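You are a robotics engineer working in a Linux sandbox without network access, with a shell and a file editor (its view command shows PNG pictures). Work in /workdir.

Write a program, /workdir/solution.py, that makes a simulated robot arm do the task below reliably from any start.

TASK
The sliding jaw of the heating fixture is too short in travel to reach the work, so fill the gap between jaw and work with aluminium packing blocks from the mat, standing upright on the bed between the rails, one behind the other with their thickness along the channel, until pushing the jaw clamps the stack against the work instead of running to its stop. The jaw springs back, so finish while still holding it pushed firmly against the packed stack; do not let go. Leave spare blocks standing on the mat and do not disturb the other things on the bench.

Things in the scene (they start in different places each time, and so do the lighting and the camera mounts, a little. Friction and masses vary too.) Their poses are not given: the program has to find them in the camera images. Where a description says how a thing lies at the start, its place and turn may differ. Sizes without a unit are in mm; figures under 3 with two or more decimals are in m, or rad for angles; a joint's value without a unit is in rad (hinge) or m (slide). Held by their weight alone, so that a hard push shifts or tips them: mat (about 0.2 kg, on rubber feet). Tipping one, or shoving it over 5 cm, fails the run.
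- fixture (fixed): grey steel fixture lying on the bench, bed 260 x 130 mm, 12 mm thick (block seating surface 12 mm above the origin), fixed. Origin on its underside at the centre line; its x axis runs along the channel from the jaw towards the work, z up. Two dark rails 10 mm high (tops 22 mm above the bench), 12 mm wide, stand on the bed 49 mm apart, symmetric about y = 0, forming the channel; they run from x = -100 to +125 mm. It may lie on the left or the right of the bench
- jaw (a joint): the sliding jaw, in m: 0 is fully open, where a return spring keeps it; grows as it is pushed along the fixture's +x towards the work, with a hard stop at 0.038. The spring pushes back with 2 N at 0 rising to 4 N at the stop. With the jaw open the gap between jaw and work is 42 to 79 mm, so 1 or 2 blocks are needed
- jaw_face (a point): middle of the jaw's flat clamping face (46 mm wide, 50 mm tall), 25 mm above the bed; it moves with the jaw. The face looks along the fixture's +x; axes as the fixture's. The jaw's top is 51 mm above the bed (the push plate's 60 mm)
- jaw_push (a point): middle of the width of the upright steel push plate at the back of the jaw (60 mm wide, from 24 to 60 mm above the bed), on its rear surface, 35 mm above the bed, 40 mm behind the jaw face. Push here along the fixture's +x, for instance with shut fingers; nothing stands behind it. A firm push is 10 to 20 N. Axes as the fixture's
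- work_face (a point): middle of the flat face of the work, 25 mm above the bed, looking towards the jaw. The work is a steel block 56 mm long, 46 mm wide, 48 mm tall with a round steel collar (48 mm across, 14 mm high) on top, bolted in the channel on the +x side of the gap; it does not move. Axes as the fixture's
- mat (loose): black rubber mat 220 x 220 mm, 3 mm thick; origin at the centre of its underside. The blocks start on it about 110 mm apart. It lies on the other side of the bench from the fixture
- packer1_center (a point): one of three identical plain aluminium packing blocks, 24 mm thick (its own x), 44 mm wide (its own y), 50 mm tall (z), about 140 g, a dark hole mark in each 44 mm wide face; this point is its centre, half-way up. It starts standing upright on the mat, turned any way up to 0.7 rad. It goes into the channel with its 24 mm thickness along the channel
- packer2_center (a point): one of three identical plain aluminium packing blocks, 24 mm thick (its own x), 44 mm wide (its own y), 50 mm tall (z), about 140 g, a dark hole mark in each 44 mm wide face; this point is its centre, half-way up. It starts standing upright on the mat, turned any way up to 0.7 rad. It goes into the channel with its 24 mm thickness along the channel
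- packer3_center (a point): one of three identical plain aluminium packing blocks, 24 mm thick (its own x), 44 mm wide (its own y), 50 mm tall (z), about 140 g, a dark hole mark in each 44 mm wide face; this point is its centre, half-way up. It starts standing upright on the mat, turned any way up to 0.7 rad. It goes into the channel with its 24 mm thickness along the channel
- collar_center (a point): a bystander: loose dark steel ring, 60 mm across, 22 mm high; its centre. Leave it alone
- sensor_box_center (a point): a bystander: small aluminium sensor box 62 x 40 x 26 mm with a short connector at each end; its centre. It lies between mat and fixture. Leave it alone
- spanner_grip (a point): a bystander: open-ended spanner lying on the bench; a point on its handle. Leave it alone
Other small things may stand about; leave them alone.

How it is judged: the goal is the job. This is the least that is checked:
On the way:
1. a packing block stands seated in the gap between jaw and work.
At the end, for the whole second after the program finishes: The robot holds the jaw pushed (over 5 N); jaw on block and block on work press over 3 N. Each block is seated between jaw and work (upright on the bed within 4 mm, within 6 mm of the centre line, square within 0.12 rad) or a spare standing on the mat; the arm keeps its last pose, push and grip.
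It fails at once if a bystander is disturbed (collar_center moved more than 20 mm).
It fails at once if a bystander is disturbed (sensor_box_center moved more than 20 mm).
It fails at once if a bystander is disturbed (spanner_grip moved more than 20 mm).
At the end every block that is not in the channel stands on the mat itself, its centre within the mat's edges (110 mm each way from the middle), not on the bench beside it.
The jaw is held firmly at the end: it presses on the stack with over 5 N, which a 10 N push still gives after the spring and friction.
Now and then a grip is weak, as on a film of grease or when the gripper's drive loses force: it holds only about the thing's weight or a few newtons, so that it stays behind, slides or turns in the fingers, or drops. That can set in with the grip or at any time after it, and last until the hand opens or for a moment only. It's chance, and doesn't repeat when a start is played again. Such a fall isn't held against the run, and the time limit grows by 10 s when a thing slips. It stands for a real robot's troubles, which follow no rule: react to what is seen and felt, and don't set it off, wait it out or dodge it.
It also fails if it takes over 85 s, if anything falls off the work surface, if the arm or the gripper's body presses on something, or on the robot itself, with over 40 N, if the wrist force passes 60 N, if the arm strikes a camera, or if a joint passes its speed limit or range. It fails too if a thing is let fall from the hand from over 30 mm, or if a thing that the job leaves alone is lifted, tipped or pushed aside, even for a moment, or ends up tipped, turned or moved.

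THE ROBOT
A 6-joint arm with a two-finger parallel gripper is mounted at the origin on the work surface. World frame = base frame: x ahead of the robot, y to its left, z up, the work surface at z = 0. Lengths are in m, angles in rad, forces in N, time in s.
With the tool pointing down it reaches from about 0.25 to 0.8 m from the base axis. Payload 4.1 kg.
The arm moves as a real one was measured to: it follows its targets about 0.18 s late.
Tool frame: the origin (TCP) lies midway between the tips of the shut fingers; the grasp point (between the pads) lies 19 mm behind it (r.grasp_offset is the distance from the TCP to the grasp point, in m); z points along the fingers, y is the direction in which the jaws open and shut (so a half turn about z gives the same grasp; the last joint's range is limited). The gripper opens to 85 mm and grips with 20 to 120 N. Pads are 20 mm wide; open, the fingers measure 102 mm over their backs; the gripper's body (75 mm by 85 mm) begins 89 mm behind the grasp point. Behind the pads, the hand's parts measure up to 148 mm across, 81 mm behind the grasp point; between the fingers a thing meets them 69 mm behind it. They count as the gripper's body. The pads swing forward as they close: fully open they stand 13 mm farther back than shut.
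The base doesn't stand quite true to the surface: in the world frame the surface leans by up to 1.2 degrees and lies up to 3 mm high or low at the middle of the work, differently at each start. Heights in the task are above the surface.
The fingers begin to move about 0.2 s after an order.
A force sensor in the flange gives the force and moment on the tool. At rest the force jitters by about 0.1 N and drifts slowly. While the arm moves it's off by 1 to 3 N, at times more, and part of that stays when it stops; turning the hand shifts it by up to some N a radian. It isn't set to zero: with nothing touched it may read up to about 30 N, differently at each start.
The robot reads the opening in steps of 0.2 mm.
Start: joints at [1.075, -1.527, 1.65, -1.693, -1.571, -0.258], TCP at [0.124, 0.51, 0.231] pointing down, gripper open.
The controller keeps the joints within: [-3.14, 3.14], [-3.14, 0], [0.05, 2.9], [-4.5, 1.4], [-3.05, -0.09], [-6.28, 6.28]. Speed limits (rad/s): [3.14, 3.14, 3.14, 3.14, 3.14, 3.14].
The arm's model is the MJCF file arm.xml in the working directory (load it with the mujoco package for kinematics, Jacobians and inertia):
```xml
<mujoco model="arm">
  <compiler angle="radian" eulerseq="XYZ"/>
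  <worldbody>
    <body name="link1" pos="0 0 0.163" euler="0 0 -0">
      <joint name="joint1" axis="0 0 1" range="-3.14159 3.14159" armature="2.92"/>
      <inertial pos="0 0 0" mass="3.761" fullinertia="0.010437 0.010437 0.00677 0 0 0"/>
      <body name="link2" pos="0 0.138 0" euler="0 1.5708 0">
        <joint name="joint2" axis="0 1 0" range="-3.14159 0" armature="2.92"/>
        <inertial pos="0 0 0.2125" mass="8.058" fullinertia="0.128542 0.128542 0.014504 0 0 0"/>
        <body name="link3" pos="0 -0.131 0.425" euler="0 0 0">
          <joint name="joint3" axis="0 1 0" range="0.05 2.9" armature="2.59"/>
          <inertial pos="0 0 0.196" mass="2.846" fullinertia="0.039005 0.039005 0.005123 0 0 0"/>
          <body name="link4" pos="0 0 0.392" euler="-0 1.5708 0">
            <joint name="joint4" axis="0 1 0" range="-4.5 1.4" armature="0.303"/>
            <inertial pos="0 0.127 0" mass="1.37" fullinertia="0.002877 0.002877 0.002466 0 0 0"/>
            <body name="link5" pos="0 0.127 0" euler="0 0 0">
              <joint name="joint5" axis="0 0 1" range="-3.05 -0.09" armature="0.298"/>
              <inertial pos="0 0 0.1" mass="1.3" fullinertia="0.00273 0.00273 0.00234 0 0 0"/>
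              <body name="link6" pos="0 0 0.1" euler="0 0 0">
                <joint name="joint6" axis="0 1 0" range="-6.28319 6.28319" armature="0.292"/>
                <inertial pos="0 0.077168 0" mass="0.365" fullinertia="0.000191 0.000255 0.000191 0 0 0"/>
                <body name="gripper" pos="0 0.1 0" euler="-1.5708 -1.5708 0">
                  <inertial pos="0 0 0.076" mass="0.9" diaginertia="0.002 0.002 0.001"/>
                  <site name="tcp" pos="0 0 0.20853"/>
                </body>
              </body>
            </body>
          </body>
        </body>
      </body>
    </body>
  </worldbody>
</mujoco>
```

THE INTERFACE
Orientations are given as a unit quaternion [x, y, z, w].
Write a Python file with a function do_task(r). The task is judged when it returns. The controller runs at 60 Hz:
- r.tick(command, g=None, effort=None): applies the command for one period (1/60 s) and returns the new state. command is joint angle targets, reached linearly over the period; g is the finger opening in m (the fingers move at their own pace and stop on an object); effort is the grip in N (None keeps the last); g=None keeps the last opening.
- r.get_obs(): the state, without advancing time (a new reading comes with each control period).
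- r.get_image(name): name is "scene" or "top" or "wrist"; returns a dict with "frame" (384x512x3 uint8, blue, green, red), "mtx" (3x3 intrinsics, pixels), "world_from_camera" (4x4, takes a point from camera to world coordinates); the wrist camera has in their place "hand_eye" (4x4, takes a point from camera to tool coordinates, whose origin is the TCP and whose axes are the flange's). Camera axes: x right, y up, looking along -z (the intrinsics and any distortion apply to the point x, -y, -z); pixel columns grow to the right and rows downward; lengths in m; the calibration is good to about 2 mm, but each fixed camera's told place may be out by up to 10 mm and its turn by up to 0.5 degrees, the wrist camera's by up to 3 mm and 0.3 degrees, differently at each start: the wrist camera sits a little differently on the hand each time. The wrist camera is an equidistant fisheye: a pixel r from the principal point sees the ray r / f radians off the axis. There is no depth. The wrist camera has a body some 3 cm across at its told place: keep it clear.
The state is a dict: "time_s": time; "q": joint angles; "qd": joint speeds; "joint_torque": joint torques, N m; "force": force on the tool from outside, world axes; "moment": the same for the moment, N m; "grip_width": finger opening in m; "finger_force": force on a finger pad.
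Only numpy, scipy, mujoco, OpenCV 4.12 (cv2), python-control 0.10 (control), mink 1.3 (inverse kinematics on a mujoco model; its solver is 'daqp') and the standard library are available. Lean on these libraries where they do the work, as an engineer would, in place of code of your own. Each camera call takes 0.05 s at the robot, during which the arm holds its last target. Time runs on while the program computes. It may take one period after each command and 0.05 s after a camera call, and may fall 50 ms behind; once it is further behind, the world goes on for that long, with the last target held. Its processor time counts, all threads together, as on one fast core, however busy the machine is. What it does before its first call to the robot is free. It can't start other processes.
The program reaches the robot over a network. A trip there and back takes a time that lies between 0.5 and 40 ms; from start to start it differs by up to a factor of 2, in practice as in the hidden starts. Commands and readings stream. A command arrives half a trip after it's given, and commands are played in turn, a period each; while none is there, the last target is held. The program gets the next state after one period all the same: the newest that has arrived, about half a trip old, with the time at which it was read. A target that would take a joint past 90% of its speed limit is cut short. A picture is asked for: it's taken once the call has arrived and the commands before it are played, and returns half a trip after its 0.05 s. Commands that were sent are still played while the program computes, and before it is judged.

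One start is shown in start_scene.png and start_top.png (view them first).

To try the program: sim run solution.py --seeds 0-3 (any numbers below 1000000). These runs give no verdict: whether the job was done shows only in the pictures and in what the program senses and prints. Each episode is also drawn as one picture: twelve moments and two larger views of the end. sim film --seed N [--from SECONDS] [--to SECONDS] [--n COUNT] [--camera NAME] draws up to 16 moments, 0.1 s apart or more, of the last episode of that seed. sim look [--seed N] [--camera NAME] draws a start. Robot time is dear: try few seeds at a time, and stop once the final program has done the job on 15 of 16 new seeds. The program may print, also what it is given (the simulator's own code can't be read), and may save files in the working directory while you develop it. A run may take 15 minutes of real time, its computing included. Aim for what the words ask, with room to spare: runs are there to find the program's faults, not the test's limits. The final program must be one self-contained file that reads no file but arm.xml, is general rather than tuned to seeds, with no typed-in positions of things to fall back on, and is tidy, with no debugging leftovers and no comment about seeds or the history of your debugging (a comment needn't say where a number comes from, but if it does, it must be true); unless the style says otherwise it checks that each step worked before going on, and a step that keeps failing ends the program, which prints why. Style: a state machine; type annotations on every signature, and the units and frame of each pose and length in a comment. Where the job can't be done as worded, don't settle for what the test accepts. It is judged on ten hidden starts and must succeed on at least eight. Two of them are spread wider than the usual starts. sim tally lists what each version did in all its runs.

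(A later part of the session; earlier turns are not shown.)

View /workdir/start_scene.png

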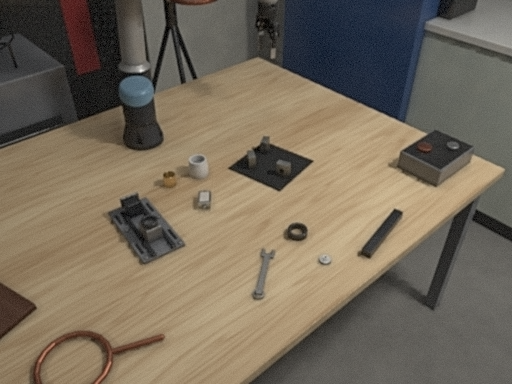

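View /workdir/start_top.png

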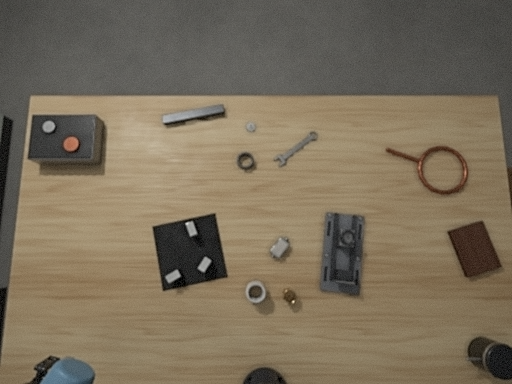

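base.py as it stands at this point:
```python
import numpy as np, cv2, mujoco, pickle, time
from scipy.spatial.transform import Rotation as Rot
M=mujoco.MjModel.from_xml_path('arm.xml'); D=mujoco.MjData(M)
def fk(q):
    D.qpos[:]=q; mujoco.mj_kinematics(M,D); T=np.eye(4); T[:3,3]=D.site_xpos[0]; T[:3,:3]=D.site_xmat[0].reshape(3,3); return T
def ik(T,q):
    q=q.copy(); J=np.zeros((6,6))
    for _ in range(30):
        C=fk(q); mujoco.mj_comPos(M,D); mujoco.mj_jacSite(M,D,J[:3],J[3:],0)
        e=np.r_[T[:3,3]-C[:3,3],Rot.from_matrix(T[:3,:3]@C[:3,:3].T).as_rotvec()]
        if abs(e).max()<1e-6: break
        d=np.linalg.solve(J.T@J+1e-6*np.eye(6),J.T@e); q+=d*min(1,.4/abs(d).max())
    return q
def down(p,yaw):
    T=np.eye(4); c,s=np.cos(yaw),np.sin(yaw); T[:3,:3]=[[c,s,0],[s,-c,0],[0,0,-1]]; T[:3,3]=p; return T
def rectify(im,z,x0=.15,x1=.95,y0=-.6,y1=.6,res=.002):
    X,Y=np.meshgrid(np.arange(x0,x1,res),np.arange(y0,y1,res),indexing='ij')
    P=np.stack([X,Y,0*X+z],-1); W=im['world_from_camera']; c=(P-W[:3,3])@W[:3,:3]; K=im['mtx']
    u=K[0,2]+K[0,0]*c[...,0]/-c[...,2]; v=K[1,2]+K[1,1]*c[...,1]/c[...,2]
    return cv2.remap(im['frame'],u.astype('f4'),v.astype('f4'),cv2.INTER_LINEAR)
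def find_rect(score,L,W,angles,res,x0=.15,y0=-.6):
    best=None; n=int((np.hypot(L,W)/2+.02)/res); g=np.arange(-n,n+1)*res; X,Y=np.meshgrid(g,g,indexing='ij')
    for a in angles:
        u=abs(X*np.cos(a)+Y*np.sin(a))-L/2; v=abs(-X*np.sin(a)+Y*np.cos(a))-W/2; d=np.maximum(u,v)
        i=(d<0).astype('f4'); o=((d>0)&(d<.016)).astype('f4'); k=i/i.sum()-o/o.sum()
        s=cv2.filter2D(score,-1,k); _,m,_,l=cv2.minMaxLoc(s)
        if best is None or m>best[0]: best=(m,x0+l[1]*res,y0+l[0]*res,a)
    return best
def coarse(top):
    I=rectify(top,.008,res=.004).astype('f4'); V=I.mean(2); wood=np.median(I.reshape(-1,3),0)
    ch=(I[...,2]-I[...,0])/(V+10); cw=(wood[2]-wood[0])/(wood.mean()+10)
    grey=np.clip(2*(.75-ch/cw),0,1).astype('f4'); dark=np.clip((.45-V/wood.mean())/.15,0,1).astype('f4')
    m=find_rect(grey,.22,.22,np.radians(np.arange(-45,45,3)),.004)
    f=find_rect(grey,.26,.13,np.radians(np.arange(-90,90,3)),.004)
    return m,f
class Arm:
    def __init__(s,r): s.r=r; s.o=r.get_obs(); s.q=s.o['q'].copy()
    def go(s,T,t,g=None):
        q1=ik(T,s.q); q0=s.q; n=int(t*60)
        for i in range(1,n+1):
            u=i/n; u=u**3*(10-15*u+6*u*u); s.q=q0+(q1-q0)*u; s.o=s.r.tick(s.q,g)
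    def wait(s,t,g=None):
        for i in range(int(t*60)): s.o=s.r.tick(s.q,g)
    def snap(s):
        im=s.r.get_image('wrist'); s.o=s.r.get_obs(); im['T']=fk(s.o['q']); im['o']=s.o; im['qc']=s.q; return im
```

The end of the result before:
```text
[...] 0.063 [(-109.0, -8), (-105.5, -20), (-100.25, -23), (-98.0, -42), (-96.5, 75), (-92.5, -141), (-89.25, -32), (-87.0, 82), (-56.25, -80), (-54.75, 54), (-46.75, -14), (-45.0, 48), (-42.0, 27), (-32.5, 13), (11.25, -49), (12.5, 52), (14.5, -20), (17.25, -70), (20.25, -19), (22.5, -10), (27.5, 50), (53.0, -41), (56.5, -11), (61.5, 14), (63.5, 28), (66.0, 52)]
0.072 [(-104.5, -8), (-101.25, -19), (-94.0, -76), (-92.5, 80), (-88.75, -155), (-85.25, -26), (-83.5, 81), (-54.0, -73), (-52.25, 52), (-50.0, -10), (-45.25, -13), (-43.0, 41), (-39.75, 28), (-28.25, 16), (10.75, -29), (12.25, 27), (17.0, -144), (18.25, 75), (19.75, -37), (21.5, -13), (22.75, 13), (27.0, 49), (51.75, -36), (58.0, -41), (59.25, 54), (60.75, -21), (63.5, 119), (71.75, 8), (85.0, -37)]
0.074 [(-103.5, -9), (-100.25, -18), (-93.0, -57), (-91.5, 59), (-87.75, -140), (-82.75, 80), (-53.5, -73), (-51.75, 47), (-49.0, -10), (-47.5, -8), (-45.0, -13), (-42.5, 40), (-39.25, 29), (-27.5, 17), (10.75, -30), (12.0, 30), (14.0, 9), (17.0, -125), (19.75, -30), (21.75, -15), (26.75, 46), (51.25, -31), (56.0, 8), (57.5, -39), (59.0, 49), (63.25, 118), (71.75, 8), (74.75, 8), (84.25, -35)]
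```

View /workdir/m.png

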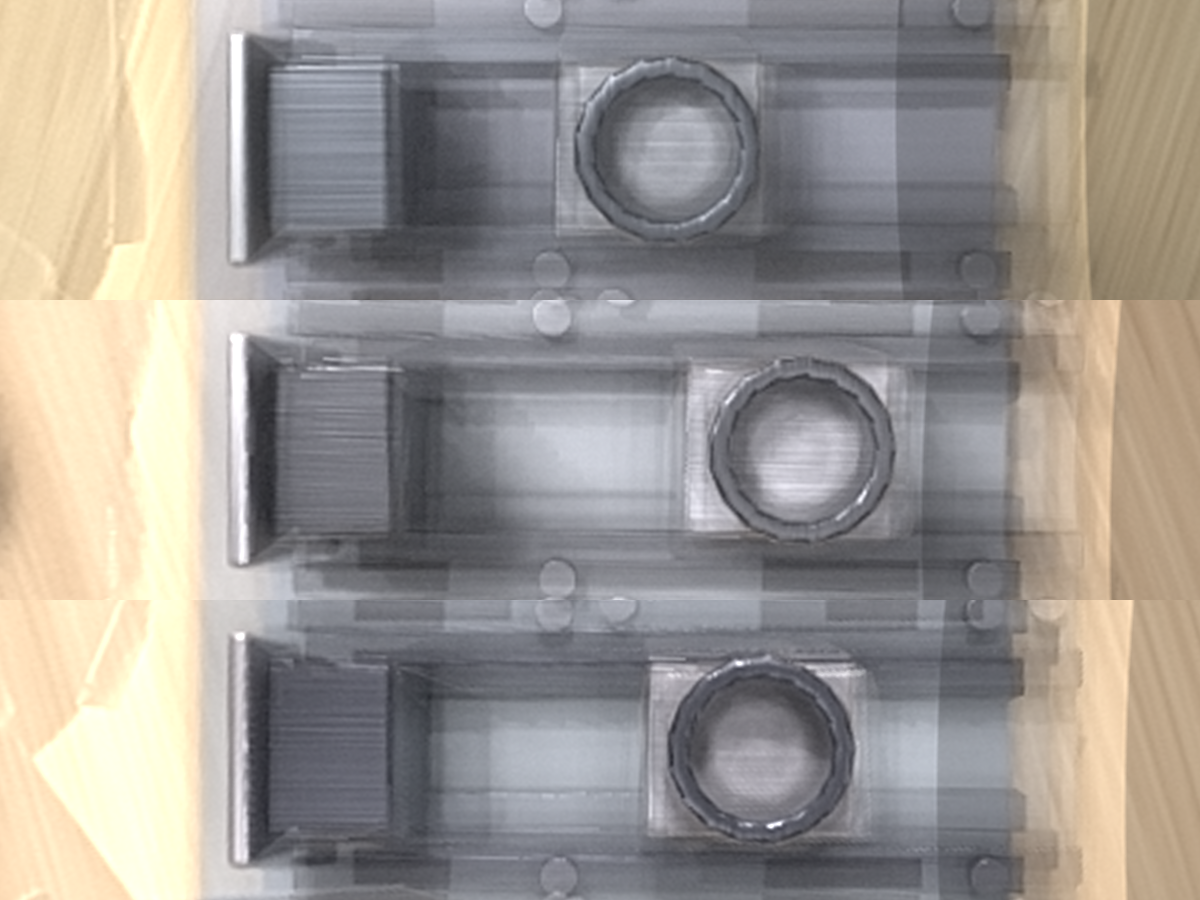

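```bash
cd /workdir; cat > solution.py <<'E'
"""Pack the gap of the heating fixture with blocks, then hold its jaw pushed against them.

Units: m, rad, N and s; pixels where stated. A pose is a 4x4 matrix that takes points from
the named thing's frame to the world (robot base) frame, unless its comment says otherwise.
Frames: fixture, mat and tool as in the task; a block's origin is its centre, with x along
its thickness, y along its width and z along its height.
"""
from __future__ import annotations

from dataclasses import dataclass
from enum import Enum, auto
from itertools import product
from typing import Any, Callable, Sequence

import cv2
import mink
import mujoco
import numpy as np
from scipy.optimize import least_squares
from scipy.spatial.transform import Rotation

Array = np.ndarray
Watch = Callable[[], bool]

# Sizes of the things, m; those of the fixture are in the fixture frame.
BLOCK = np.array([0.024, 0.044, 0.050])
BLOCK_COUNT = 3
MAT_SIDE, MAT_TOP = 0.220, 0.003
BED_LENGTH, BED_WIDTH, BED_TOP = 0.260, 0.130, 0.012
RAIL_X, RAIL_Y, RAIL_TOP = (-0.100, 0.125), (0.0245, 0.0365), 0.022
SLOT_X, SLOT_Y = (0.050, 0.100), (0.047, 0.057)  # |x|, |y| of the bed's four dark slots
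JAW_TOP, JAW_LENGTH, JAW_TRAVEL = 0.063, 0.032, 0.038
PLATE_TOP, PLATE_BEHIND, PLATE_THICKNESS = 0.072, 0.040, 0.006
PUSH_HEIGHT = 0.047
WORK_LENGTH, WORK_TOP = 0.056, 0.060
COLLAR_TOP, COLLAR_RADII = 0.074, (0.0193, 0.0235)
CHAMFER = 0.0008  # how far a visible edge lies inside a steel part's outline
GAP_RANGE = (0.036, 0.085)  # gaps that are searched for
ONE_BLOCK_GAP = 0.0565  # widest gap packed with a single block

# Handling.
PERIOD = 1 / 60  # s
FULL_OPEN = 0.085  # m
FINGER_PLAY = 0.009  # m, from each pad to the block before gripping
GRIP_FORCE = 60.0  # N
GRIP_DEPTH = 0.011  # m, of the TCP beyond the block's centre
CARRY_HEIGHT = 0.105  # m, of the TCP above the bench
VIEW_HEIGHT = 0.33  # m, of the wrist camera above the bench
MAT_VIEW_HEIGHT = 0.40  # m, the same with the whole mat in view
CLUTTER_HEIGHT = 0.04  # m, allowed for things that only the top camera has seen
STACK_PLAY = 0.004  # m, left between a block and its neighbour on the work's side
TOUCH_FORCE, BUMP_FORCE, PUSH_FORCE = 5.0, 12.0, 15.0  # N
PUSH_LEAN = 0.17  # rad, so that the fingertips meet the push plate first
FINGER_HALF_WIDTH = 0.010  # m, along tool x
FINGER_ROW = 222  # px, wrist image row below which the fingers may hide the scene
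MAX_SETBACKS = 6

DOWN = np.diag([1.0, -1.0, -1.0])  # tool axes when pointing down at zero yaw
GREY, SHADE, METAL = range(3)  # image channels, see channels()


class Failure(Exception):
    """The job cannot go on; the message says why."""


# ---------------------------------------------------------------- geometry

def pose(position: Sequence[float] = (0, 0, 0), rotvec: Sequence[float] = (0, 0, 0)) -> Array:
    """Pose from a position (m) and a rotation vector (rad), both in the parent frame."""
    result = np.eye(4)
    result[:3, :3] = cv2.Rodrigues(np.asarray(rotvec, float))[0]
    result[:3, 3] = position
    return result


def tool_down(position: Sequence[float], yaw: float = 0.0) -> Array:
    """Tool pose pointing down the parent frame's z, with the TCP at position (m)."""
    result = pose(position, (0, 0, yaw))
    result[:3, :3] = result[:3, :3] @ DOWN
    return result


def apply(frame: Array, points: Array) -> Array:
    """Points (m) taken from a frame to its parent."""
    return points @ frame[:3, :3].T + frame[:3, 3]


def relative(frame: Array, other: Array) -> Array:
    """The pose `other` expressed in `frame`."""
    return np.linalg.solve(frame, other)


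def shifted(frame: Array, offset: Array) -> Array:
    """The pose moved by an offset (m) in its parent frame."""
    return pose(offset) @ frame


def yaw_of(frame: Array) -> float:
    """Heading (rad) of a frame's x axis in its parent."""
    return float(np.arctan2(frame[1, 0], frame[0, 0]))


def distance(a: Array, b: Array) -> float:
    """Distance (m) between the origins of two poses."""
    return float(np.linalg.norm(a[:3, 3] - b[:3, 3]))


def upper_axis(block: Array) -> int:
    """Index of the block axis that is nearest to the vertical."""
    return int(np.argmax(np.abs(block[2, :3])))


def face_frame(block: Array, axis: int) -> tuple[Array, Array]:
    """Pose of the upward face across a block axis (z out of it) and its x, y sizes (m)."""
    others = [i for i in range(3) if i != axis]
    z = block[:3, axis] * np.sign(block[2, axis])
    x = block[:3, others[0]]
    face = pose(block[:3, 3] + z * BLOCK[axis] / 2)
    face[:3, :3] = np.column_stack([x, np.cross(z, x), z])
    return face, BLOCK[others]


def block_under(face: Array, axis: int) -> Array:
    """Pose of the block whose face across `axis` has the given pose; inverse of face_frame."""
    others = [i for i in range(3) if i != axis]
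    block = face @ pose((0, 0, -BLOCK[axis] / 2))
    block[:3, others + [axis]] = face[:3, :3]
    block[:3, others[1]] *= np.sign(np.linalg.det(block[:3, :3]))
    return block


# ---------------------------------------------------------------- images

def channels(frame: Array) -> Array:
    """Three images: greyness (wood is low), log brightness, and bright grey metal."""
    image = cv2.GaussianBlur(frame.astype(np.float32), (0, 0), 0.8)
    blue, green, red = cv2.split(image)
    level = (blue + green + red) / 3 + 10
    return np.stack([2 * (blue - red) / level, np.log(level), (1.7 * blue - 0.7 * red) / 100])


@dataclass
class View:
    """One picture and where it was taken from."""

    images: Array  # see channels()
    intrinsics: Array  # px
    camera: Array  # camera pose as told
    fisheye: bool

    def project(self, points: Array, mount: Array) -> Array:
        """Pixels of world points (m); mount is the true camera pose in the told one."""
        camera = self.camera @ mount
        local = (points - camera[:3, 3]) @ camera[:3, :3]
        if self.fisheye:
            radius = np.hypot(local[..., 0], local[..., 1]) + 1e-12
            scale = np.arctan2(radius, -local[..., 2]) / radius
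        else:
            scale = -1 / local[..., 2]
        focal = np.diag(self.intrinsics)[:2] * (1, -1)
        return self.intrinsics[:2, 2] + focal * scale[..., None] * local[..., :2]

    def sample(self, channel: int, pixels: Array) -> Array:
        """Values of a channel at a 2-D array of pixels."""
        return cv2.remap(self.images[channel], pixels.astype(np.float32), None,
                         cv2.INTER_LINEAR, borderMode=cv2.BORDER_REPLICATE)

    def sees(self, pixels: Array, last_row: float = FINGER_ROW) -> Array:
        """Which pixels lie in the part of a wrist picture that the hand leaves free."""
        return ((pixels > 3) & (pixels < (self.images.shape[2] - 4, last_row))).all(-1)


@dataclass
class Edges:
    """Points (m) on the edges of a model, with the direction in which a channel rises."""

    points: Array
    rising: Array
    channel: Array

    def __add__(self, other: Edges) -> Edges:
        return Edges(np.vstack([self.points, other.points]), np.vstack([self.rising, other.rising]),
                     np.r_[self.channel, other.channel])


def line(start: Sequence[float], end: Sequence[float], rising: Sequence[float], channel: int,
         count: int = 10) -> Edges:
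    """A straight edge between two points (m, model frame)."""
    return Edges(np.linspace(start, end, count), np.tile(rising, (count, 1)), np.full(count, channel))


def outline(centre: Sequence[float], size: Sequence[float], channel: int, inside: int = 1,
            step: float = 0.004) -> Edges:
    """A level rectangle (m, model frame), higher (+1) or lower (-1) inside than outside."""
    sides = []
    for axis, sign in product((0, 1), (1, -1)):
        out, along = sign * np.eye(3)[axis], np.eye(3)[1 - axis]
        middle = np.array(centre) + out * size[axis] / 2
        half = along * (size[1 - axis] / 2 - 0.003)
        count = max(2, round(size[1 - axis] / step))
        sides.append(line(middle - half, middle + half, -inside * out, channel, count))
    return sum(sides[1:], sides[0])


def circle(centre: Sequence[float], radius: float, inside: int) -> Edges:
    """A level circle (m, model frame), brighter (+1) or darker (-1) inside than outside."""
    angles = np.linspace(0, 2 * np.pi, 36, endpoint=False)
    out = np.column_stack([np.cos(angles), np.sin(angles), 0 * angles])
    return Edges(np.array(centre) + radius * out, -inside * out, np.full(len(out), SHADE))


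@dataclass
class Match:
    """Where the edges of a model were found in one view, in pixels."""

    pixels: Array
    normals: Array
    seen: Array
    found: Array


def match_edges(view: View, edges: Edges, frame: Array, mount: Array, reach: float,
                last_row: float) -> Match:
    """Find the steepest rise within `reach` pixels across each edge of a model at `frame`."""
    pixels = view.project(apply(frame, edges.points), mount)
    normals = view.project(apply(frame, edges.points + 1e-3 * edges.rising), mount) - pixels
    normals /= np.linalg.norm(normals, axis=1, keepdims=True)
    steps = np.arange(-reach - 1.5, reach + 1.75, 0.5)
    probes = pixels[:, None] + steps[:, None] * normals[:, None]
    profile = np.zeros(probes.shape[:2])
    for channel in np.unique(edges.channel):
        profile[edges.channel == channel] = view.sample(channel, probes[edges.channel == channel])
    slope = profile[:, 4:] - profile[:, :-4]
    peak = slope[:, 1:-1].argmax(1) + 1
    before, top, after = (slope[np.arange(len(peak)), peak + i] for i in (-1, 0, 1))
    fraction = np.clip((after - before) / (2 * (2 * top - before - after) + 1e-9), -0.5, 0.5)
    offset = steps[peak + 2] + 0.5 * fraction
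    seen = view.sees(pixels, last_row)
    found = seen & (top > 0.06) & (top >= before) & (top >= after)
    return Match(pixels + offset[:, None] * normals, normals, seen, found)


@dataclass
class Fit:
    """A model's fitted pose, the camera mount, and the share of its edges the pictures confirm."""

    frame: Array
    mount: Array
    support: float


def fit_edges(views: Sequence[View], edges: Edges, frame: Array, mount: Array,
              spread: Sequence[float], reaches: Sequence[float],
              last_row: float = FINGER_ROW) -> Fit:
    """Move a model from `frame` until its edges lie on those in the views.

    spread holds the expected error of the pose (3 in m, 3 in rad, model frame), of the edges'
    inset (m) and, optionally, of the camera mount (3 in m, 3 in rad, camera frame).
    """
    def unpack(x: Array) -> tuple[Array, Array, Array]:
        x = x * spread
        corrected = mount @ pose(x[7:10], x[10:]) if len(x) > 7 else mount
        return frame @ pose(x[:3], x[3:6]), corrected, edges.points + x[6] * edges.rising

    def errors(x: Array) -> Array:
        moved, corrected, points = unpack(x)
        world = apply(moved, points)
        across = [((view.project(world, corrected) - m.pixels) * m.normals).sum(1)[m.found]
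                  for view, m in zip(views, matches)]
        return np.concatenate(across)

    def residuals(x: Array, scale: float) -> Array:
        error = errors(x)
        return np.r_[np.sign(error) * scale * np.sqrt(np.log1p((error / scale) ** 2)), x]

    x = np.zeros(len(spread))
    for reach in reaches:
        moved, corrected, _ = unpack(x)
        matches = [match_edges(view, edges, moved, corrected, reach, last_row) for view in views]
        x = least_squares(residuals, x, args=(reach / 3,), max_nfev=6, ftol=1e-3).x
    seen = sum(m.seen.sum() for m in matches)
    support = (np.abs(errors(x)) < 1.0).sum() / max(seen, len(edges.points))
    return Fit(*unpack(x)[:2], float(support))


def grid(half: float, cell: float) -> Array:
    """Square level grid of points (m) about an origin; rows run along y, columns along x."""
    ticks = np.arange(-round(half / cell), round(half / cell) + 1) * cell
    x, y = np.meshgrid(ticks, ticks)
    return np.stack([x, y, 0 * x], -1)


def rectangle_kernel(size: Sequence[float], yaw: float, cell: float, rim: float) -> Array:
    """Filter giving the contrast between a turned rectangle (m) and a rim (m) around it."""
    points = grid(np.hypot(*size) / 2 + rim, cell) @ pose(rotvec=(0, 0, yaw))[:3, :3]
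    outside = (np.abs(points[..., :2]) - np.array(size) / 2).max(-1)
    inner, outer = outside < 0, (outside >= 0) & (outside < rim)
    return (inner / inner.sum() - outer / outer.sum()).astype(np.float32)


class BenchMap:
    """What the top camera shows of the bench, laid out on a grid in the world frame."""

    CELL = 0.004  # m

    def __init__(self, view: View) -> None:
        self.points = grid(0.62, self.CELL)[:, 60:-60] + (0.52, 0, 0.008)  # m, the arm's reach
        pixels = view.project(self.points, np.eye(4))
        grey = view.sample(GREY, pixels)
        self.not_wood = np.clip(2 * (0.75 - grey / np.median(grey)), 0, 1).astype(np.float32)
        shade = view.sample(SHADE, pixels)
        self.dark = np.clip((np.median(shade) - shade - 0.5) / 0.4, 0, 1).astype(np.float32)

    def find(self, name: str, image: Array, size: Sequence[float], turn: float) -> Array:
        """Rough pose of the rectangle of a size (m), turned up to `turn`, that stands out most."""
        best, found = 0.45, None
        for yaw in np.arange(-turn, turn, 0.07):
            contrast = cv2.filter2D(image, -1, rectangle_kernel(size, yaw, self.CELL, 0.016))
            _, score, _, (column, row) = cv2.minMaxLoc(contrast)
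            if score > best:
                best, found = score, pose((*self.points[row, column, :2], 0), (0, 0, yaw))
        if found is None:
            raise Failure(f"the top camera does not show the {name}")
        return found

    def covered(self, frame: Array, size: Sequence[float]) -> Array:
        """Mask of the cells on or close to a rectangle (m) at a pose."""
        local = apply(np.linalg.inv(frame), self.points)[..., :2]
        return (np.abs(local) < np.array(size) / 2 + 0.016).all(-1)


def bed_edges() -> Edges:
    """Outline of the bed against the wood, fixture frame."""
    size = (BED_LENGTH - 2 * CHAMFER, BED_WIDTH - 2 * CHAMFER)
    return outline((0, 0, BED_TOP), size, GREY, step=0.008)


def slot_edges() -> Edges:
    """Outlines of the dark slots in the bed, fixture frame."""
    size = (np.ptp(SLOT_X), np.ptp(SLOT_Y))
    slots = [outline((i * np.mean(SLOT_X), j * np.mean(SLOT_Y), BED_TOP), size, SHADE, -1)
             for i, j in product((1, -1), repeat=2)]
    return sum(slots[1:], slots[0])


def jaw_edges() -> Edges:
    """Cross edges of the jaw's top and the push plate, from the jaw face along the channel."""
    crossings = [(-CHAMFER, JAW_TOP, -1), (CHAMFER - JAW_LENGTH, JAW_TOP, 1),
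                 (PLATE_THICKNESS - PLATE_BEHIND, PLATE_TOP, -1)]
    lines = [line((x, -0.018, z), (x, 0.018, z), (sign, 0, 0), SHADE) for x, z, sign in crossings]
    return sum(lines[1:], lines[0])


def work_edges() -> Edges:
    """Rim of the work's collar, from the work face along the channel."""
    centre = (WORK_LENGTH / 2, 0, COLLAR_TOP - CHAMFER)
    return circle(centre, COLLAR_RADII[0], 1) + circle(centre, COLLAR_RADII[1], -1)


def slide_along(views: Sequence[View], edges: Edges, fixture: Array, mount: Array,
                span: Sequence[float]) -> tuple[float, float]:
    """Fixture x (m) within `span` at which a model's edges show best, and their mean rise."""
    places = np.arange(*span, 0.00025)
    points = edges.points + places[:, None, None] * (1, 0, 0)
    score = np.zeros(len(places))
    for view in views:
        low, high = (view.project(apply(fixture, points + side * edges.rising), mount)
                     for side in (-0.001, 0.001))
        rise = np.clip(view.sample(SHADE, high) - view.sample(SHADE, low), -0.5, 0.5)
        score += (rise * view.sees(high)).mean(1) / len(views)
    return float(places[score.argmax()]), float(score.max())


def face_candidates(views: Sequence[View], mount: Array, plane: Array, size: Array, half: float,
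                    count: int) -> list[tuple[float, Array]]:
    """Scores and poses of bright rectangles of a size (m) within `half` (m) of a plane's origin."""
    cell = 0.002  # m
    points = grid(half + 0.03, cell)
    rises = []
    for view in views:
        pixels = view.project(apply(plane, points), mount)
        image = cv2.GaussianBlur(view.sample(METAL, pixels), (0, 0), 0.6)
        rise = np.dstack([cv2.Sobel(image, -1, 1, 0), cv2.Sobel(image, -1, 0, 1)]) / 4
        rise /= np.linalg.norm(rise, axis=2, keepdims=True) + 0.2
        rises.append(rise * view.sees(pixels)[..., None])
    rise = np.mean(rises, 0, dtype=np.float32)
    shape = rise.shape[:2]
    middle = (shape[0] - 1) / 2
    best, best_yaw = np.zeros(shape, np.float32), np.zeros(shape)
    for yaw in np.radians(np.arange(-90, 90, 7.5)):
        turn = cv2.getRotationMatrix2D((middle, middle), np.degrees(yaw), 1)
        turned = cv2.transform(cv2.warpAffine(rise, turn, shape), turn[:, :2])
        sides = []
        for axis in (0, 1):
            length, shift = 2 * round(size[1 - axis] / cell / 2) - 3, int(size[axis] / cell / 2)
            mean = cv2.blur(turned[..., axis], (length, 1) if axis else (1, length))
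            sides += [np.roll(mean, shift, 1 - axis), -np.roll(mean, -shift, 1 - axis)]
        score = cv2.warpAffine((np.mean(sides, 0) + np.min(sides, 0)) / 2, turn, shape,
                               flags=cv2.INTER_LINEAR | cv2.WARP_INVERSE_MAP)
        best_yaw[score > best] = yaw
        best = np.maximum(best, score)
    peaks = np.argwhere((best == cv2.dilate(best, np.ones((9, 9)))) & (best > 0.15))
    peaks = sorted(map(tuple, peaks), key=lambda peak: -best[peak])[:count]
    return [(float(best[p]), plane @ pose(points[p], (0, 0, best_yaw[p]))) for p in peaks]


def fit_block(views: Sequence[View], mount: Array, guess: Array, resting: bool) -> Fit:
    """Refine a block's pose from its upper face; `resting` if its height and tilt are known."""
    axis = upper_axis(guess)
    face, size = face_frame(guess, axis)
    height, tilt = (0.002, 0.01) if resting else (0.008, 0.25)
    fit = fit_edges(views, outline((0, 0, 0), size, METAL, step=0.003), face, mount,
                    (0.005, 0.005, height, tilt, tilt, 0.15, 0.0005), (5, 3, 2))
    return Fit(block_under(fit.frame, axis), mount, fit.support)


# ---------------------------------------------------------------- arm

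def to_vector(tool: Array) -> Array:
    """A tool pose as TCP position (m) and turn from DOWN (rad), world frame.

    Straight lines between such vectors never wind the last joint past a half turn.
    """
    return np.r_[tool[:3, 3], Rotation.from_matrix(tool[:3, :3] @ DOWN).as_rotvec()]


def from_vector(vector: Array) -> Array:
    """Inverse of to_vector."""
    return pose(vector[:3], vector[3:]) @ tool_down((0, 0, 0))


class Arm:
    """Cartesian motion, the gripper and the sensors."""

    def __init__(self, robot: Any) -> None:
        model = mujoco.MjModel.from_xml_path("arm.xml")
        self.robot = robot
        self.kinematics = mink.Configuration(model)
        self.task = mink.FrameTask("tcp", "site", position_cost=1.0, orientation_cost=0.3)
        self.state = robot.get_obs()
        self.joints = np.array(self.state["q"])  # rad, last command
        self.target = self.forward(self.joints)  # tool pose last commanded
        self.opening = FULL_OPEN  # m, last command
        self.force = np.array(self.state["force"])  # N, world axes, smoothed
        self.force_zero = self.force.copy()

    def forward(self, joints: Array) -> Array:
        """Tool pose at joint angles."""
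        self.kinematics.update(joints)
        return self.kinematics.get_transform_frame_to_world("tcp", "site").as_matrix()

    def inverse(self, tool: Array, seed: Array) -> Array | None:
        """Joint angles near `seed` that give a tool pose, or None if it is out of reach."""
        self.kinematics.update(seed)
        self.task.set_target(mink.SE3.from_matrix(tool))
        for _ in range(20):
            if np.abs(self.task.compute_error(self.kinematics)).max() < 2e-5:
                return self.kinematics.q
            step = mink.solve_ik(self.kinematics, [self.task], 1.0, "daqp", damping=1e-6)
            self.kinematics.integrate_inplace(step / max(1.0, np.abs(step).max() / 0.5), 1.0)
        return None

    def solve(self, tool: Array, seed: Array) -> Array:
        """As inverse, for a pose that has to be reached."""
        joints = self.inverse(tool, seed)
        if joints is None:
            raise Failure(f"the arm cannot reach {tool[:3, 3].round(3)}")
        return joints

    @property
    def tool(self) -> Array:
        """Measured tool pose."""
        return self.forward(np.array(self.state["q"]))

    @property
    def load(self) -> Array:
        """Force on the tool (N, world axes) since the last tare."""
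        return self.force - self.force_zero

    def tare(self) -> None:
        self.force_zero = self.force.copy()

    def tick(self, tool: Array | None = None) -> None:
        """Command a tool pose, or hold the last one, for one period."""
        if tool is not None:
            self.joints, self.target = self.solve(tool, self.joints), tool
        self.state = self.robot.tick(self.joints, self.opening, GRIP_FORCE)
        self.force += 0.4 * (self.state["force"] - self.force)

    def wait(self, seconds: float) -> None:
        for _ in range(round(seconds / PERIOD)):
            self.tick()

    def settle(self, watch: Watch | None = None) -> bool:
        """Wait for the arm to catch up with its target; False if `watch` fires first."""
        for _ in range(60):
            self.tick()
            if watch and watch():
                return False
            if np.abs(self.state["q"] - self.joints).max() < 3e-4:
                break
        return True

    def move(self, *goals: Array, speed: float = 0.6, watch: Watch | None = None) -> bool:
        """Go through tool poses, rounding the corners, at up to `speed` (m/s), and settle.

        Returns False if `watch` fires; the arm is then brought to rest along its path.
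        """
        start = to_vector(self.target)
        steps = np.diff([start] + [to_vector(goal) for goal in goals], axis=0)
        here, joints, durations = start, self.joints, []
        for step in steps:
            before = joints
            for share in (0.34, 0.67, 1.0):
                joints = self.solve(from_vector(here + share * step), joints)
            here = here + step
            length, turn = np.linalg.norm(step[:3]), np.abs(joints - before).max()
            durations.append(max(0.25, 1.875 * length / speed, np.sqrt(2.9 * length),
                                 1.875 * turn / 2.0, np.sqrt(0.6 * turn)))
        durations = np.array(durations)
        overlaps = 0.35 * np.minimum(durations[:-1], durations[1:])
        begins = np.r_[0, np.cumsum(durations[:-1] - overlaps)]
        clock, pace, stopped = 0.0, 1.0, False
        while clock < begins[-1] + durations[-1] and pace > 0:
            clock += pace * PERIOD
            u = np.clip((clock - begins) / durations, 0, 1)
            self.tick(from_vector(start + (u ** 3 * (10 - 15 * u + 6 * u * u)) @ steps))
            stopped = stopped or bool(watch and watch())
            if stopped:
                pace -= 1 / 15
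        return self.settle(None if stopped else watch) and not stopped

    def feel(self, goal: Array, speed: float, limit: float, watch: Watch | None = None) -> bool:
        """Go straight to a pose of the same orientation at up to `speed` (m/s), slowing on arrival.

        Stops where it is and returns False if the load passes `limit` (N) or `watch` fires.
        """
        def blocked() -> bool:
            return bool(np.linalg.norm(self.load) > limit or (watch and watch()))

        start, length = self.target, distance(self.target, goal)
        direction = (goal[:3, 3] - start[:3, 3]) / max(length, 1e-9)
        done, velocity = 0.0, 0.0
        while done < length and not blocked():
            velocity = min(speed, velocity + 0.5 * PERIOD, 0.006 + 5 * (length - done))
            done = min(length, done + velocity * PERIOD)
            self.tick(shifted(start, done * direction))
        if not blocked() and self.settle(blocked):
            return True
        reached = np.clip(direction @ (self.tool[:3, 3] - start[:3, 3]), 0, length)
        self.tick(shifted(start, reached * direction))
        self.settle()
        return False

    def set_fingers(self, opening: float) -> float:
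        """Open or shut the fingers and return the opening (m) at which they come to rest."""
        self.opening = opening
        self.wait(0.25)
        widths = []
        while len(widths) < 90 and (len(widths) < 8 or np.ptp(widths[-8:]) > 3e-4):
            self.tick()
            widths.append(self.state["grip_width"])
        return widths[-1]

    def look(self, name: str = "wrist") -> View:
        """Take a picture with the arm at rest."""
        image = self.robot.get_image(name)
        self.state = self.robot.get_obs()
        on_hand = name == "wrist"
        camera = self.tool @ image["hand_eye"] if on_hand else image["world_from_camera"]
        return View(channels(image["frame"]), image["mtx"], camera, on_hand)


def hand_points(opening: float) -> Array:
    """Points (m, tool frame) on the outside of the fingers, linkage, body and camera."""
    pad = opening / 2
    # Rows: distance behind the TCP, half width along x, inner and outer |y|.
    sections = [(0.001, 0.011, pad, pad + 0.009), (0.012, 0.011, pad, pad + 0.009),
                (0.025, 0.011, pad, pad + 0.014), (0.040, 0.014, pad, pad + 0.022),
                (0.055, 0.019, pad, pad + 0.034), (0.075, 0.019, 0.02, pad + 0.036),
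                (0.090, 0.019, 0.0, 0.074), (0.108, 0.038, 0.0, 0.043)]
    points = [(i * half, j * y, -back) for back, half, inner, outer in sections
              for i, j in product((-1, 0, 1), (-1, 1)) for y in np.linspace(inner, outer, 3)]
    return np.array(points + [(0.10, 0, -0.17)])


# ---------------------------------------------------------------- the job

class State(Enum):
    SURVEY = auto()
    MEASURE_FIXTURE = auto()
    FIND_BLOCKS = auto()
    CHOOSE = auto()
    PICK = auto()
    CARRY = auto()
    SET_DOWN = auto()
    INSPECT = auto()
    SEARCH = auto()
    PUSH = auto()
    DONE = auto()


class Job:
    """The state machine: each state is the method of the same name and returns the next."""

    def __init__(self, robot: Any) -> None:
        self.arm = Arm(robot)
        self.hand_eye = np.eye(4)  # wrist camera pose in the tool frame, as told
        self.mount = np.eye(4)  # true wrist camera pose in the told one
        self.fixture = self.mat = np.eye(4)
        self.jaw_x = self.work_x = 0.0  # m, fixture frame: open jaw face and work face
        self.needed = 0
        self.clutter = np.empty((0, 3))  # m, world frame: bench cells taken by other things
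        self.blocks: list[Array] = []  # poses of the known blocks, not counting a held one
        self.held = np.eye(4)  # the chosen block's pose in the tool frame
        self.grasp = np.eye(4)  # tool pose for picking it
        self.span = 0.0  # m, its size between the pads
        self.destination = np.eye(4)  # the pose it is to get
        self.last_seen = np.zeros(3)  # m, world frame: where to search for it
        self.setbacks = 0

    def run(self) -> None:
        state = State.SURVEY
        while state is not State.DONE:
            state = getattr(self, state.name.lower())()

    def report(self, message: str) -> None:
        print(f"{self.arm.state['time_s']:5.1f} s  {message}")

    def setback(self, reason: str, then: State) -> State:
        """Count a step that went wrong and go on with `then`, unless too many have."""
        self.setbacks += 1
        if self.setbacks > MAX_SETBACKS:
            raise Failure(f"too many steps went wrong, the last because {reason}")
        self.report(reason)
        return then

    # ------------------------------------------------------------ what is where

    def is_seated(self, block: Array) -> bool:
        """Whether a block stands square on the bed between jaw and work."""
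        local = relative(self.fixture, block)
        x, y, z = local[:3, 3]
        return bool(abs(local[2, 2]) > np.cos(0.1) and abs(local[0, 0]) > np.cos(0.15)
                    and self.jaw_x < x < self.work_x and abs(y) < 0.0045
                    and abs(z - BED_TOP - BLOCK[2] / 2) < 0.005)

    def is_spare(self, block: Array) -> bool:
        """Whether a block stands upright on the mat."""
        local = relative(self.mat, block)
        return bool(abs(local[2, 2]) > np.cos(0.15) and np.abs(local[:2, 3]).max() < 0.104
                    and abs(local[2, 3] - MAT_TOP - BLOCK[2] / 2) < 0.008)

    def bench_at(self, point: Array) -> Array:
        """Pose, level with the bench and on it, below a world point (m)."""
        nearest = min(self.fixture, self.mat, key=lambda frame: distance(frame, pose(point)))
        return nearest @ pose((*apply(np.linalg.inv(nearest), point)[:2], 0))

    def free_place(self) -> Array | None:
        """Pose for the next block in the channel, or None if it has no room."""
        centres = sorted(relative(self.fixture, b)[0, 3] for b in self.blocks if self.is_seated(b))
        starts = [self.jaw_x] + [x + BLOCK[0] / 2 for x in centres]
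        ends = [x - BLOCK[0] / 2 for x in centres] + [self.work_x]
        start, end = max(zip(starts, ends), key=lambda span: span[1] - span[0])
        to_come = max(1, self.needed - len(centres))
        play = min(STACK_PLAY, (end - start - to_come * BLOCK[0]) / (to_come + 1))
        if play < 0.0015:
            return None
        return self.fixture @ pose((end - play - BLOCK[0] / 2, 0, BED_TOP + BLOCK[2] / 2))

    def clearance(self, points: Array) -> float:
        """Least distance (m) from world points to the bench and the known things on it."""
        def box(frame: Array, low: Sequence[float], high: Sequence[float]) -> float:
            local = apply(np.linalg.inv(frame), points)
            return float(np.maximum(low - local, local - high).max(1).min())

        length, width, side = BED_LENGTH / 2, BED_WIDTH / 2, MAT_SIDE / 2
        parts = [((-length, -width, -1), (length, width, BED_TOP)),
                 ((RAIL_X[0], RAIL_Y[0], 0), (RAIL_X[1], RAIL_Y[1], RAIL_TOP)),
                 ((RAIL_X[0], -RAIL_Y[1], 0), (RAIL_X[1], -RAIL_Y[0], RAIL_TOP)),
                 ((self.jaw_x - JAW_LENGTH, -0.023, 0), (self.jaw_x, 0.023, JAW_TOP)),
                 ((self.jaw_x - PLATE_BEHIND, -0.03, 0), (self.jaw_x - JAW_LENGTH, 0.03, PLATE_TOP)),
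                 ((self.work_x, -0.023, 0), (self.work_x + WORK_LENGTH, 0.023, WORK_TOP)),
                 ((self.work_x + 0.009, -0.02, 0), (self.work_x + 0.047, 0.02, COLLAR_TOP))]
        gaps = [box(self.fixture, *part) for part in parts]
        gaps.append(box(self.mat, (-side, -side, -1), (side, side, MAT_TOP)))
        gaps.append(box(self.bench_at(points[0]), (-1, -1, -1), (1, 1, 0)))
        gaps += [box(block, -BLOCK / 2, BLOCK / 2) for block in self.blocks]
        low = points[points[:, 2] < CLUTTER_HEIGHT + 0.01, :2]
        if len(low) and len(self.clutter):
            gaps.append(KDTree(self.clutter[:, :2]).query(low)[0].min() - 0.008)
        return min(gaps)

    # ------------------------------------------------------------ looking

    def viewpoint(self, frame: Array, x: float, y: float, height: float, yaw: float = 0.0) -> Array:
        """Tool pose that puts the wrist camera at (x, y, height), m in `frame`, turned by yaw."""
        return frame @ tool_down((x, y, height), yaw) @ pose(-self.hand_eye[:3, 3])

    def view_from(self, tool: Array) -> View:
        """Rise clear of the things if need be, go to a tool pose and take a picture."""
        self.arm.opening = FULL_OPEN
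        self.arm.move(*self.way_up(), tool)
        return self.arm.look()

    def way_up(self) -> list[Array]:
        """The tool pose straight above the present one at carrying height, if that is higher."""
        bench = self.bench_at(self.arm.target[:3, 3])
        rise = CARRY_HEIGHT - relative(bench, self.arm.target)[2, 3]
        return [shifted(self.arm.target, rise * bench[:3, 2])] if rise > 0.005 else []

    def facing_out(self, frame: Array, turns: int = 4) -> Array:
        """The frame turned about its z, in equal parts of a full turn, to point away from the base."""
        options = [frame @ pose(rotvec=(0, 0, 2 * np.pi * i / turns)) for i in range(turns)]
        return max(options, key=lambda option: option[:2, 0] @ option[:2, 3])

    def detect(self, views: Sequence[View], floor: Array, half: float, axes: Sequence[int],
               heights: Sequence[float], resting: bool) -> list[Array]:
        """Poses of the blocks within `half` (m) of a floor pose, the best confirmed first.

        They may have any of `axes` upward and their undersides at any of `heights` (m).
        """
        guesses = []
        for axis, height in product(axes, heights):
            plane = floor @ pose((0, 0, height + BLOCK[axis]))
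            faces = face_candidates(views, self.mount, plane, np.delete(BLOCK, axis), half, 4)
            guesses += [(score, block_under(face, axis)) for score, face in faces]
        guesses.sort(key=lambda guess: -guess[0])
        fits = [fit_block(views, self.mount, guess, resting) for _, guess in guesses[:12]]
        found: list[Array] = []
        for fit in sorted(fits, key=lambda fit: -fit.support):
            if fit.support > 0.7 and all(distance(fit.frame, other) > 0.022 for other in found):
                found.append(fit.frame)
        return found

    # ------------------------------------------------------------ states

    def survey(self) -> State:
        """Find mat, fixture and clutter roughly with the top camera."""
        self.hand_eye = relative(self.arm.tool, self.arm.look().camera)
        bench = BenchMap(self.arm.look("top"))
        mat_size, bed_size = (MAT_SIDE, MAT_SIDE), (BED_LENGTH, BED_WIDTH)
        self.mat = bench.find("mat", bench.dark, mat_size, np.pi / 4)
        others = bench.not_wood * ~bench.covered(self.mat, mat_size)
        self.fixture = bench.find("fixture", others, bed_size, np.pi / 2)
        self.clutter = bench.points[(others > 0.6) & ~bench.covered(self.fixture, bed_size)]
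        return State.MEASURE_FIXTURE

    def measure_fixture(self) -> State:
        """Measure the fixture and its gap; turning the hand between views shows the mount's error."""
        views = []
        for x, y, yaw in ((-0.02, 0.04, 1.1), (0.02, 0.0, 0.0), (-0.02, -0.04, -1.1)):
            views.append(self.view_from(self.viewpoint(self.fixture, x, y, VIEW_HEIGHT, yaw)))
        rough = fit_edges(views, bed_edges(), self.fixture, self.mount,
                          (0.02, 0.02, 0.008, 0.02, 0.02, 0.1, 0.0005), (28, 14, 7))
        fit = fit_edges(views, bed_edges() + slot_edges(), rough.frame, np.eye(4),
                        (0.005,) * 3 + (0.015,) * 3 + (0.0003,) + (0.002,) * 3 + (0.003,) * 3,
                        (6, 3, 2))
        if fit.support < 0.6:
            self.fixture = pose((*rough.frame[:2, 3], 0), (0, 0, yaw_of(rough.frame)))
            return self.setback("the fixture's outline is unclear", State.MEASURE_FIXTURE)
        self.mount = fit.mount
        readings = []
        for frame in (fit.frame, fit.frame @ pose(rotvec=(0, 0, np.pi))):
            jaw_x, jaw_score = slide_along(views, jaw_edges(), frame, self.mount, (RAIL_X[0], 0))
            work_x, work_score = slide_along(views, work_edges(), frame, self.mount,
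                                             jaw_x + np.array(GAP_RANGE))
            readings.append((min(jaw_score, work_score), jaw_x, work_x, frame))
        score, self.jaw_x, self.work_x, frame = max(readings, key=lambda reading: reading[0])
        if score < 0.06:
            return self.setback("jaw and work are unclear", State.MEASURE_FIXTURE)
        self.fixture = frame
        gap = self.work_x - self.jaw_x
        self.needed = 1 if gap < ONE_BLOCK_GAP else 2
        self.report(f"the gap is {gap * 1e3:.1f} mm: {self.needed} block(s) needed")
        return State.FIND_BLOCKS

    def find_blocks(self) -> State:
        """Measure the mat and the blocks standing on it."""
        local = relative(self.fixture, self.mat)
        mat = self.facing_out(self.fixture @ pose((*local[:2, 3], 0), (0, 0, yaw_of(local))))
        side = np.sign(relative(mat, self.arm.target)[1, 3])
        views = [self.view_from(self.viewpoint(mat, 0, y, MAT_VIEW_HEIGHT))
                 for y in (0.055 * side, -0.055 * side)]
        edges = outline((0, 0, MAT_TOP), (MAT_SIDE, MAT_SIDE), SHADE, -1, step=0.008)
        fit = fit_edges(views, edges, mat, self.mount,
                        (0.02, 0.02, 0.004, 0.005, 0.005, 0.1, 0.0005), (24, 10, 4, 2))
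        self.mat = fit.frame
        self.blocks = [b for b in self.detect(views, self.mat, 0.12, [2], [MAT_TOP], True)
                       if self.is_spare(b)]
        if fit.support < 0.5 or len(self.blocks) != BLOCK_COUNT:
            return self.setback(f"{len(self.blocks)} blocks show on the mat", State.FIND_BLOCKS)
        return State.CHOOSE

    def choose(self) -> State:
        """Decide which block to move next and where to, or that the stack is complete."""
        seated = [b for b in self.blocks if self.is_seated(b)]
        spares = [b for b in self.blocks if self.is_spare(b)]
        strays = [b for b in self.blocks if not self.is_seated(b) and not self.is_spare(b)]
        if strays:
            block = strays[0]
        elif len(seated) >= self.needed:
            return State.PUSH
        elif self.free_place() is None:
            if not seated:
                raise Failure("the gap has no room for the blocks")
            block = seated[0]
        else:
            block = min(spares, key=lambda b: distance(b, self.fixture) + 0.05 * abs(
                yaw_of(relative(self.fixture, self.facing_out(face_frame(b, 2)[0], 2)))))
        self.blocks = [b for b in self.blocks if b is not block]
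        self.plan(block)
        return State.PICK

    def plan(self, block: Array) -> None:
        """Choose a grasp and a destination for a block: the channel if it can, else the mat."""
        place = self.free_place() if sum(map(self.is_seated, self.blocks)) < self.needed else None
        spots = [self.mat @ pose((x, y, MAT_TOP + BLOCK[2] / 2))
                 for x, y in product(np.linspace(-0.07, 0.07, 5), repeat=2)]
        spot = max(spots, key=lambda s: min(distance(s, b) for b in self.blocks))
        options = []
        for held, span, cost in grasps():
            grasp = block @ np.linalg.inv(held)
            slant = np.arccos(np.clip(-grasp[2, 2], -1, 1))
            heading = abs(to_vector(grasp)[5])
            if slant > 0.95 or heading > 2.6:
                continue
            hand = hand_points(span + 2 * FINGER_PLAY)
            room = self.clearance(apply(grasp, hand))
            if room > 0:
                cost += 0.3 * slant + 0.1 * heading + 200 * max(0.0, 0.004 - room)
                options.append((cost, grasp, held, span))
        for _, grasp, held, span in sorted(options, key=lambda option: option[0]):
            if self.arm.inverse(grasp, self.arm.joints) is None:
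                continue
            square = span == BLOCK[1] and abs(held[2, 2]) > 0.999
            if square and place is not None:
                destination = self.facing_out(place, 2)
            else:
                destination = spot @ pose(rotvec=(0, 0, -yaw_of(spot)))
            self.grasp, self.span = grasp, span
            self.held = upright_in_hand(held)
            if not square and span == BLOCK[0]:
                destination = destination @ pose(rotvec=(0, 0, np.pi / 2))
            self.destination = destination
            return
        raise Failure(f"the block at {block[:3, 3].round(3)} cannot be gripped")

    def lost(self) -> bool:
        """Whether the block has left the fingers, or turned out of line between them."""
        return abs(self.arm.state["grip_width"] - self.span) > 0.003

    def pick(self) -> State:
        """Go down over the chosen block and grip it."""
        arm = self.arm
        self.last_seen = (self.grasp @ self.held)[:3, 3]
        near = self.grasp @ pose((0, 0, -0.048))
        above = shifted(near, (0, 0, max(0.0, CARRY_HEIGHT - near[2, 3])))
        arm.opening = self.span + 2 * FINGER_PLAY
        arm.move(*self.way_up(), above, near)
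        arm.tare()
        if not arm.feel(self.grasp, 0.09, BUMP_FORCE):
            arm.move(near)
            return self.setback("the fingers met something on the way down", State.SEARCH)
        width = arm.set_fingers(0.0)
        if self.lost():
            arm.set_fingers(max(width, self.span) + 2 * FINGER_PLAY)
            arm.move(near)
            return self.setback(f"the fingers shut to {width * 1e3:.0f} mm", State.SEARCH)
        return State.CARRY

    def carry(self) -> State:
        """Lift the block and take it to above its destination."""
        arm = self.arm

        def dropped() -> bool:
            if not self.lost():
                self.last_seen = (arm.tool @ self.held)[:3, 3]
            return self.lost()

        arm.look()
        final = self.destination @ np.linalg.inv(self.held)
        bench = self.bench_at(final[:3, 3])
        above = shifted(final, (CARRY_HEIGHT - relative(bench, final)[2, 3]) * bench[:3, 2])
        if not arm.move(*self.way_up(), above, watch=dropped):
            return self.setback("the block slipped from the fingers", State.SEARCH)
        arm.look()
        return State.SET_DOWN

    def set_down(self) -> State:
        """Lower the block until it touches, and let go."""
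        arm = self.arm
        final, up = self.destination @ np.linalg.inv(self.held), self.destination[:3, 2]
        self.last_seen = self.destination[:3, 3]
        arm.tare()
        if arm.feel(shifted(final, 0.003 * up), 0.07, BUMP_FORCE, self.lost):
            arm.feel(shifted(final, -0.006 * up), 0.006, TOUCH_FORCE, self.lost)
        if self.lost():
            return self.setback("the block slipped from the fingers", State.SEARCH)
        self.report(f"touch {(arm.tool[:3, 3] - final[:3, 3]) @ up * 1e3:.1f} load {arm.load.round(1)}")
        arm.look()
        arm.set_fingers(self.span + 2 * FINGER_PLAY)
        arm.move(arm.target @ pose((0, 0, -0.048)))
        return State.INSPECT

    def inspect(self) -> State:
        """Check that the block stands where it was put."""
        floor = self.facing_out(self.bench_at(self.destination[:3, 3]))
        view = self.view_from(self.viewpoint(floor, 0, 0, VIEW_HEIGHT - 0.03))
        fit = fit_block([view], self.mount, self.destination, True)
        self.report(f"inspect {fit.support:.2f} {(relative(self.destination, fit.frame)[:3, 3] * 1e3).round(1)}")
        if fit.support < 0.7 or not (self.is_seated(fit.frame) or self.is_spare(fit.frame)):
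            return self.setback("the block is not where it was put", State.SEARCH)
        self.blocks.append(fit.frame)
        return State.CHOOSE

    def search(self) -> State:
        raise Failure("search")

    def push(self) -> State:
        """Push the jaw against the stack with shut fingers and keep it there."""
        arm = self.arm
        along = self.fixture[:3, 0]
        lead = FINGER_HALF_WIDTH * np.cos(PUSH_LEAN)  # m, of the fingertips' edge past the TCP
        contact = (self.fixture @ tool_down((self.jaw_x - PLATE_BEHIND - lead, 0, PUSH_HEIGHT - 0.002))
                   @ pose(rotvec=(0, PUSH_LEAN, 0)))
        behind = shifted(contact, -0.008 * along)
        above = shifted(behind, (CARRY_HEIGHT - PUSH_HEIGHT) * self.fixture[:3, 2])
        arm.opening = 0.0
        arm.move(*self.way_up(), above)
        arm.tare()
        if not arm.feel(behind, 0.09, BUMP_FORCE):
            return self.setback("the fingers met something behind the jaw", State.PUSH)
        arm.wait(0.2)
        arm.tare()
        expected = self.work_x - self.jaw_x - self.needed * BLOCK[0]  # m, of jaw travel
        arm.feel(shifted(contact, (expected - 0.004) * along), 0.025, 0.7 * PUSH_FORCE)
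        steady = 0
        for _ in range(round(8 / PERIOD)):
            error = PUSH_FORCE + arm.load @ along
            arm.tick(shifted(arm.target, np.clip(0.0004 * error, -0.004, 0.004) * PERIOD * along))
            steady = steady + 1 if abs(error) < 2.0 else 0
            if steady > 0.7 / PERIOD:
                break
        else:
            raise Failure("the push on the jaw does not become steady")
        travel = (arm.tool[:3, 3] - contact[:3, 3]) @ along
        self.report(f"holding the jaw with {-arm.load @ along:.1f} N after {travel * 1e3:.1f} mm "
                    f"of travel ({expected * 1e3:.1f} mm expected)")
        return State.DONE


def grasps() -> list[tuple[Array, float, float]]:
    """Ways to hold a block: its pose in the tool frame, its span (m) between the pads, a cost."""
    result = []
    for end, turn in product((0, np.pi), (0, np.pi)):
        flip = pose(rotvec=(end, 0, 0)) @ pose(rotvec=(0, 0, turn))
        result.append((np.linalg.inv(flip @ tool_down((0, 0, -GRIP_DEPTH))), BLOCK[1], 0.0))
    return result


def upright_in_hand(held: Array) -> Array:
    """The same hold with the block's axes renamed: z towards the hand, x nearest to tool x."""
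    if held[2, 2] > 0:
        held = held @ pose(rotvec=(np.pi, 0, 0))
    return held if held[0, 0] + held[1, 0] > 0 else held @ pose(rotvec=(0, 0, np.pi))


def do_task(r: Any) -> None:
    cv2.setNumThreads(1)
    try:
        Job(r).run()
    except Failure as failure:
        print(f"Gave up: {failure}")
E
sed -i 's/^from scipy.spatial.transform/from scipy.spatial import KDTree\nfrom scipy.spatial.transform/' solution.py
cat > harness.py <<'E'

import pickle, time as _t
class Rec:
    def __init__(s,r): s.r=r; s.ticks=[]; s.images=[]; s.state=None; s.hook=None
    def get_obs(s): s.o=s.r.get_obs(); return s.o
    def tick(s,q,g=None,e=None):
        if s.hook: g=s.hook(s,g)
        s.o=s.r.tick(q,g,e); s.ticks.append((s.state,np.array(q),g,s.o)); return s.o
    def get_image(s,n):
        im=s.r.get_image(n); s.images.append((s.state,n,im,s.r.get_obs())); return im
HOOK=None
def do_task(r):
    cv2.setNumThreads(1); rec=Rec(r); job=Job(rec); rec.job=job; rec.hook=HOOK; st=State.SURVEY; log=[]; snaps=[]
    try:
        while st is not State.DONE:
            rec.state=st.name; log.append(f"{st.name}@{job.arm.state['time_s']:.1f}")
            snaps.append((st.name,len(rec.images),{k:(list(v) if isinstance(v,list) else v) for k,v in vars(job).items() if isinstance(v,(np.ndarray,float,int,list))}))
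            st=getattr(job,st.name.lower())()
    except Failure as f: print('GAVE UP',f)
    except Exception:
        import traceback; print(traceback.format_exc())
    name='data/r_%d.pkl'%(_t.time()*1000%1e8)
    print(' '.join(log)); print(name)
    pickle.dump((rec.ticks,rec.images,snaps),open(name,'wb'))
E
cat > run.sh <<'E'
cat solution.py harness.py $2 > dev.py; sim run dev.py --seeds $1
E
sh run.sh 0-1
```

```text
seed 0: ran (41.85 s, 0.35 s of it while the program computed)
  peaks (forces smoothed over 0.04 s; joint_speed as a share of its limit): {'wrist_N': 28.34, 'joint_speed': 0.59}
  printed:
      6.6 s  the gap is 80.0 mm: 2 block(s) needed
     18.3 s  touch 0.1 load [ 0.8 -0.4  2.2]
     21.1 s  inspect 1.00 [-0.3 -0.5 -0.3]
     30.3 s  touch -0.3 load [ 0.  -0.2  3. ]
     33.0 s  inspect 1.00 [-0.  -0.4 -0.3]
     40.5 s  holding the jaw with 14.5 N after 29.6 mm of travel (32.0 mm expected)
    SURVEY@0.0 MEASURE_FIXTURE@0.1 FIND_BLOCKS@6.6 CHOOSE@9.6 PICK@9.6 CARRY@13.0 SET_DOWN@15.4 INSPECT@19.8 CHOOSE@21.1 PICK@21.1 CARRY@24.9 SET_DOWN@27.3 INSPECT@31.8 CHOOSE@33.0 PUSH@33.0
    data/r_25370776.pkl
seed 1: ran (44.3 s, 0.67 s of it while the program computed)
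  peaks (forces smoothed over 0.04 s; joint_speed as a share of its limit): {'wrist_N': 1.79, 'joint_speed': 0.62}
  printed:
      5.5 s  jaw and work are unclear
     11.8 s  jaw and work are unclear
     18.0 s  jaw and work are unclear
     24.2 s  jaw and work are unclear
     30.4 s  jaw and work are unclear
     36.7 s  jaw and work are unclear
    GAVE UP too many steps went wrong, the last because jaw and work are unclear
    SURVEY@0.0 MEASURE_FIXTURE@0.1 MEASURE_FIXTURE@5.5 MEASURE_FIXTURE@11.8 MEASURE_FIXTURE@18.0 MEASURE_FIXTURE@24.2 MEASURE_FIXTURE@30.4 MEASURE_FIXTURE@36.7
    data/r_25372373.pkl
seed 0 drawn, picture: /workdir/pics/film_6_0.png
seed 1 drawn, picture: /workdir/pics/film_6_1.png
2 run
```

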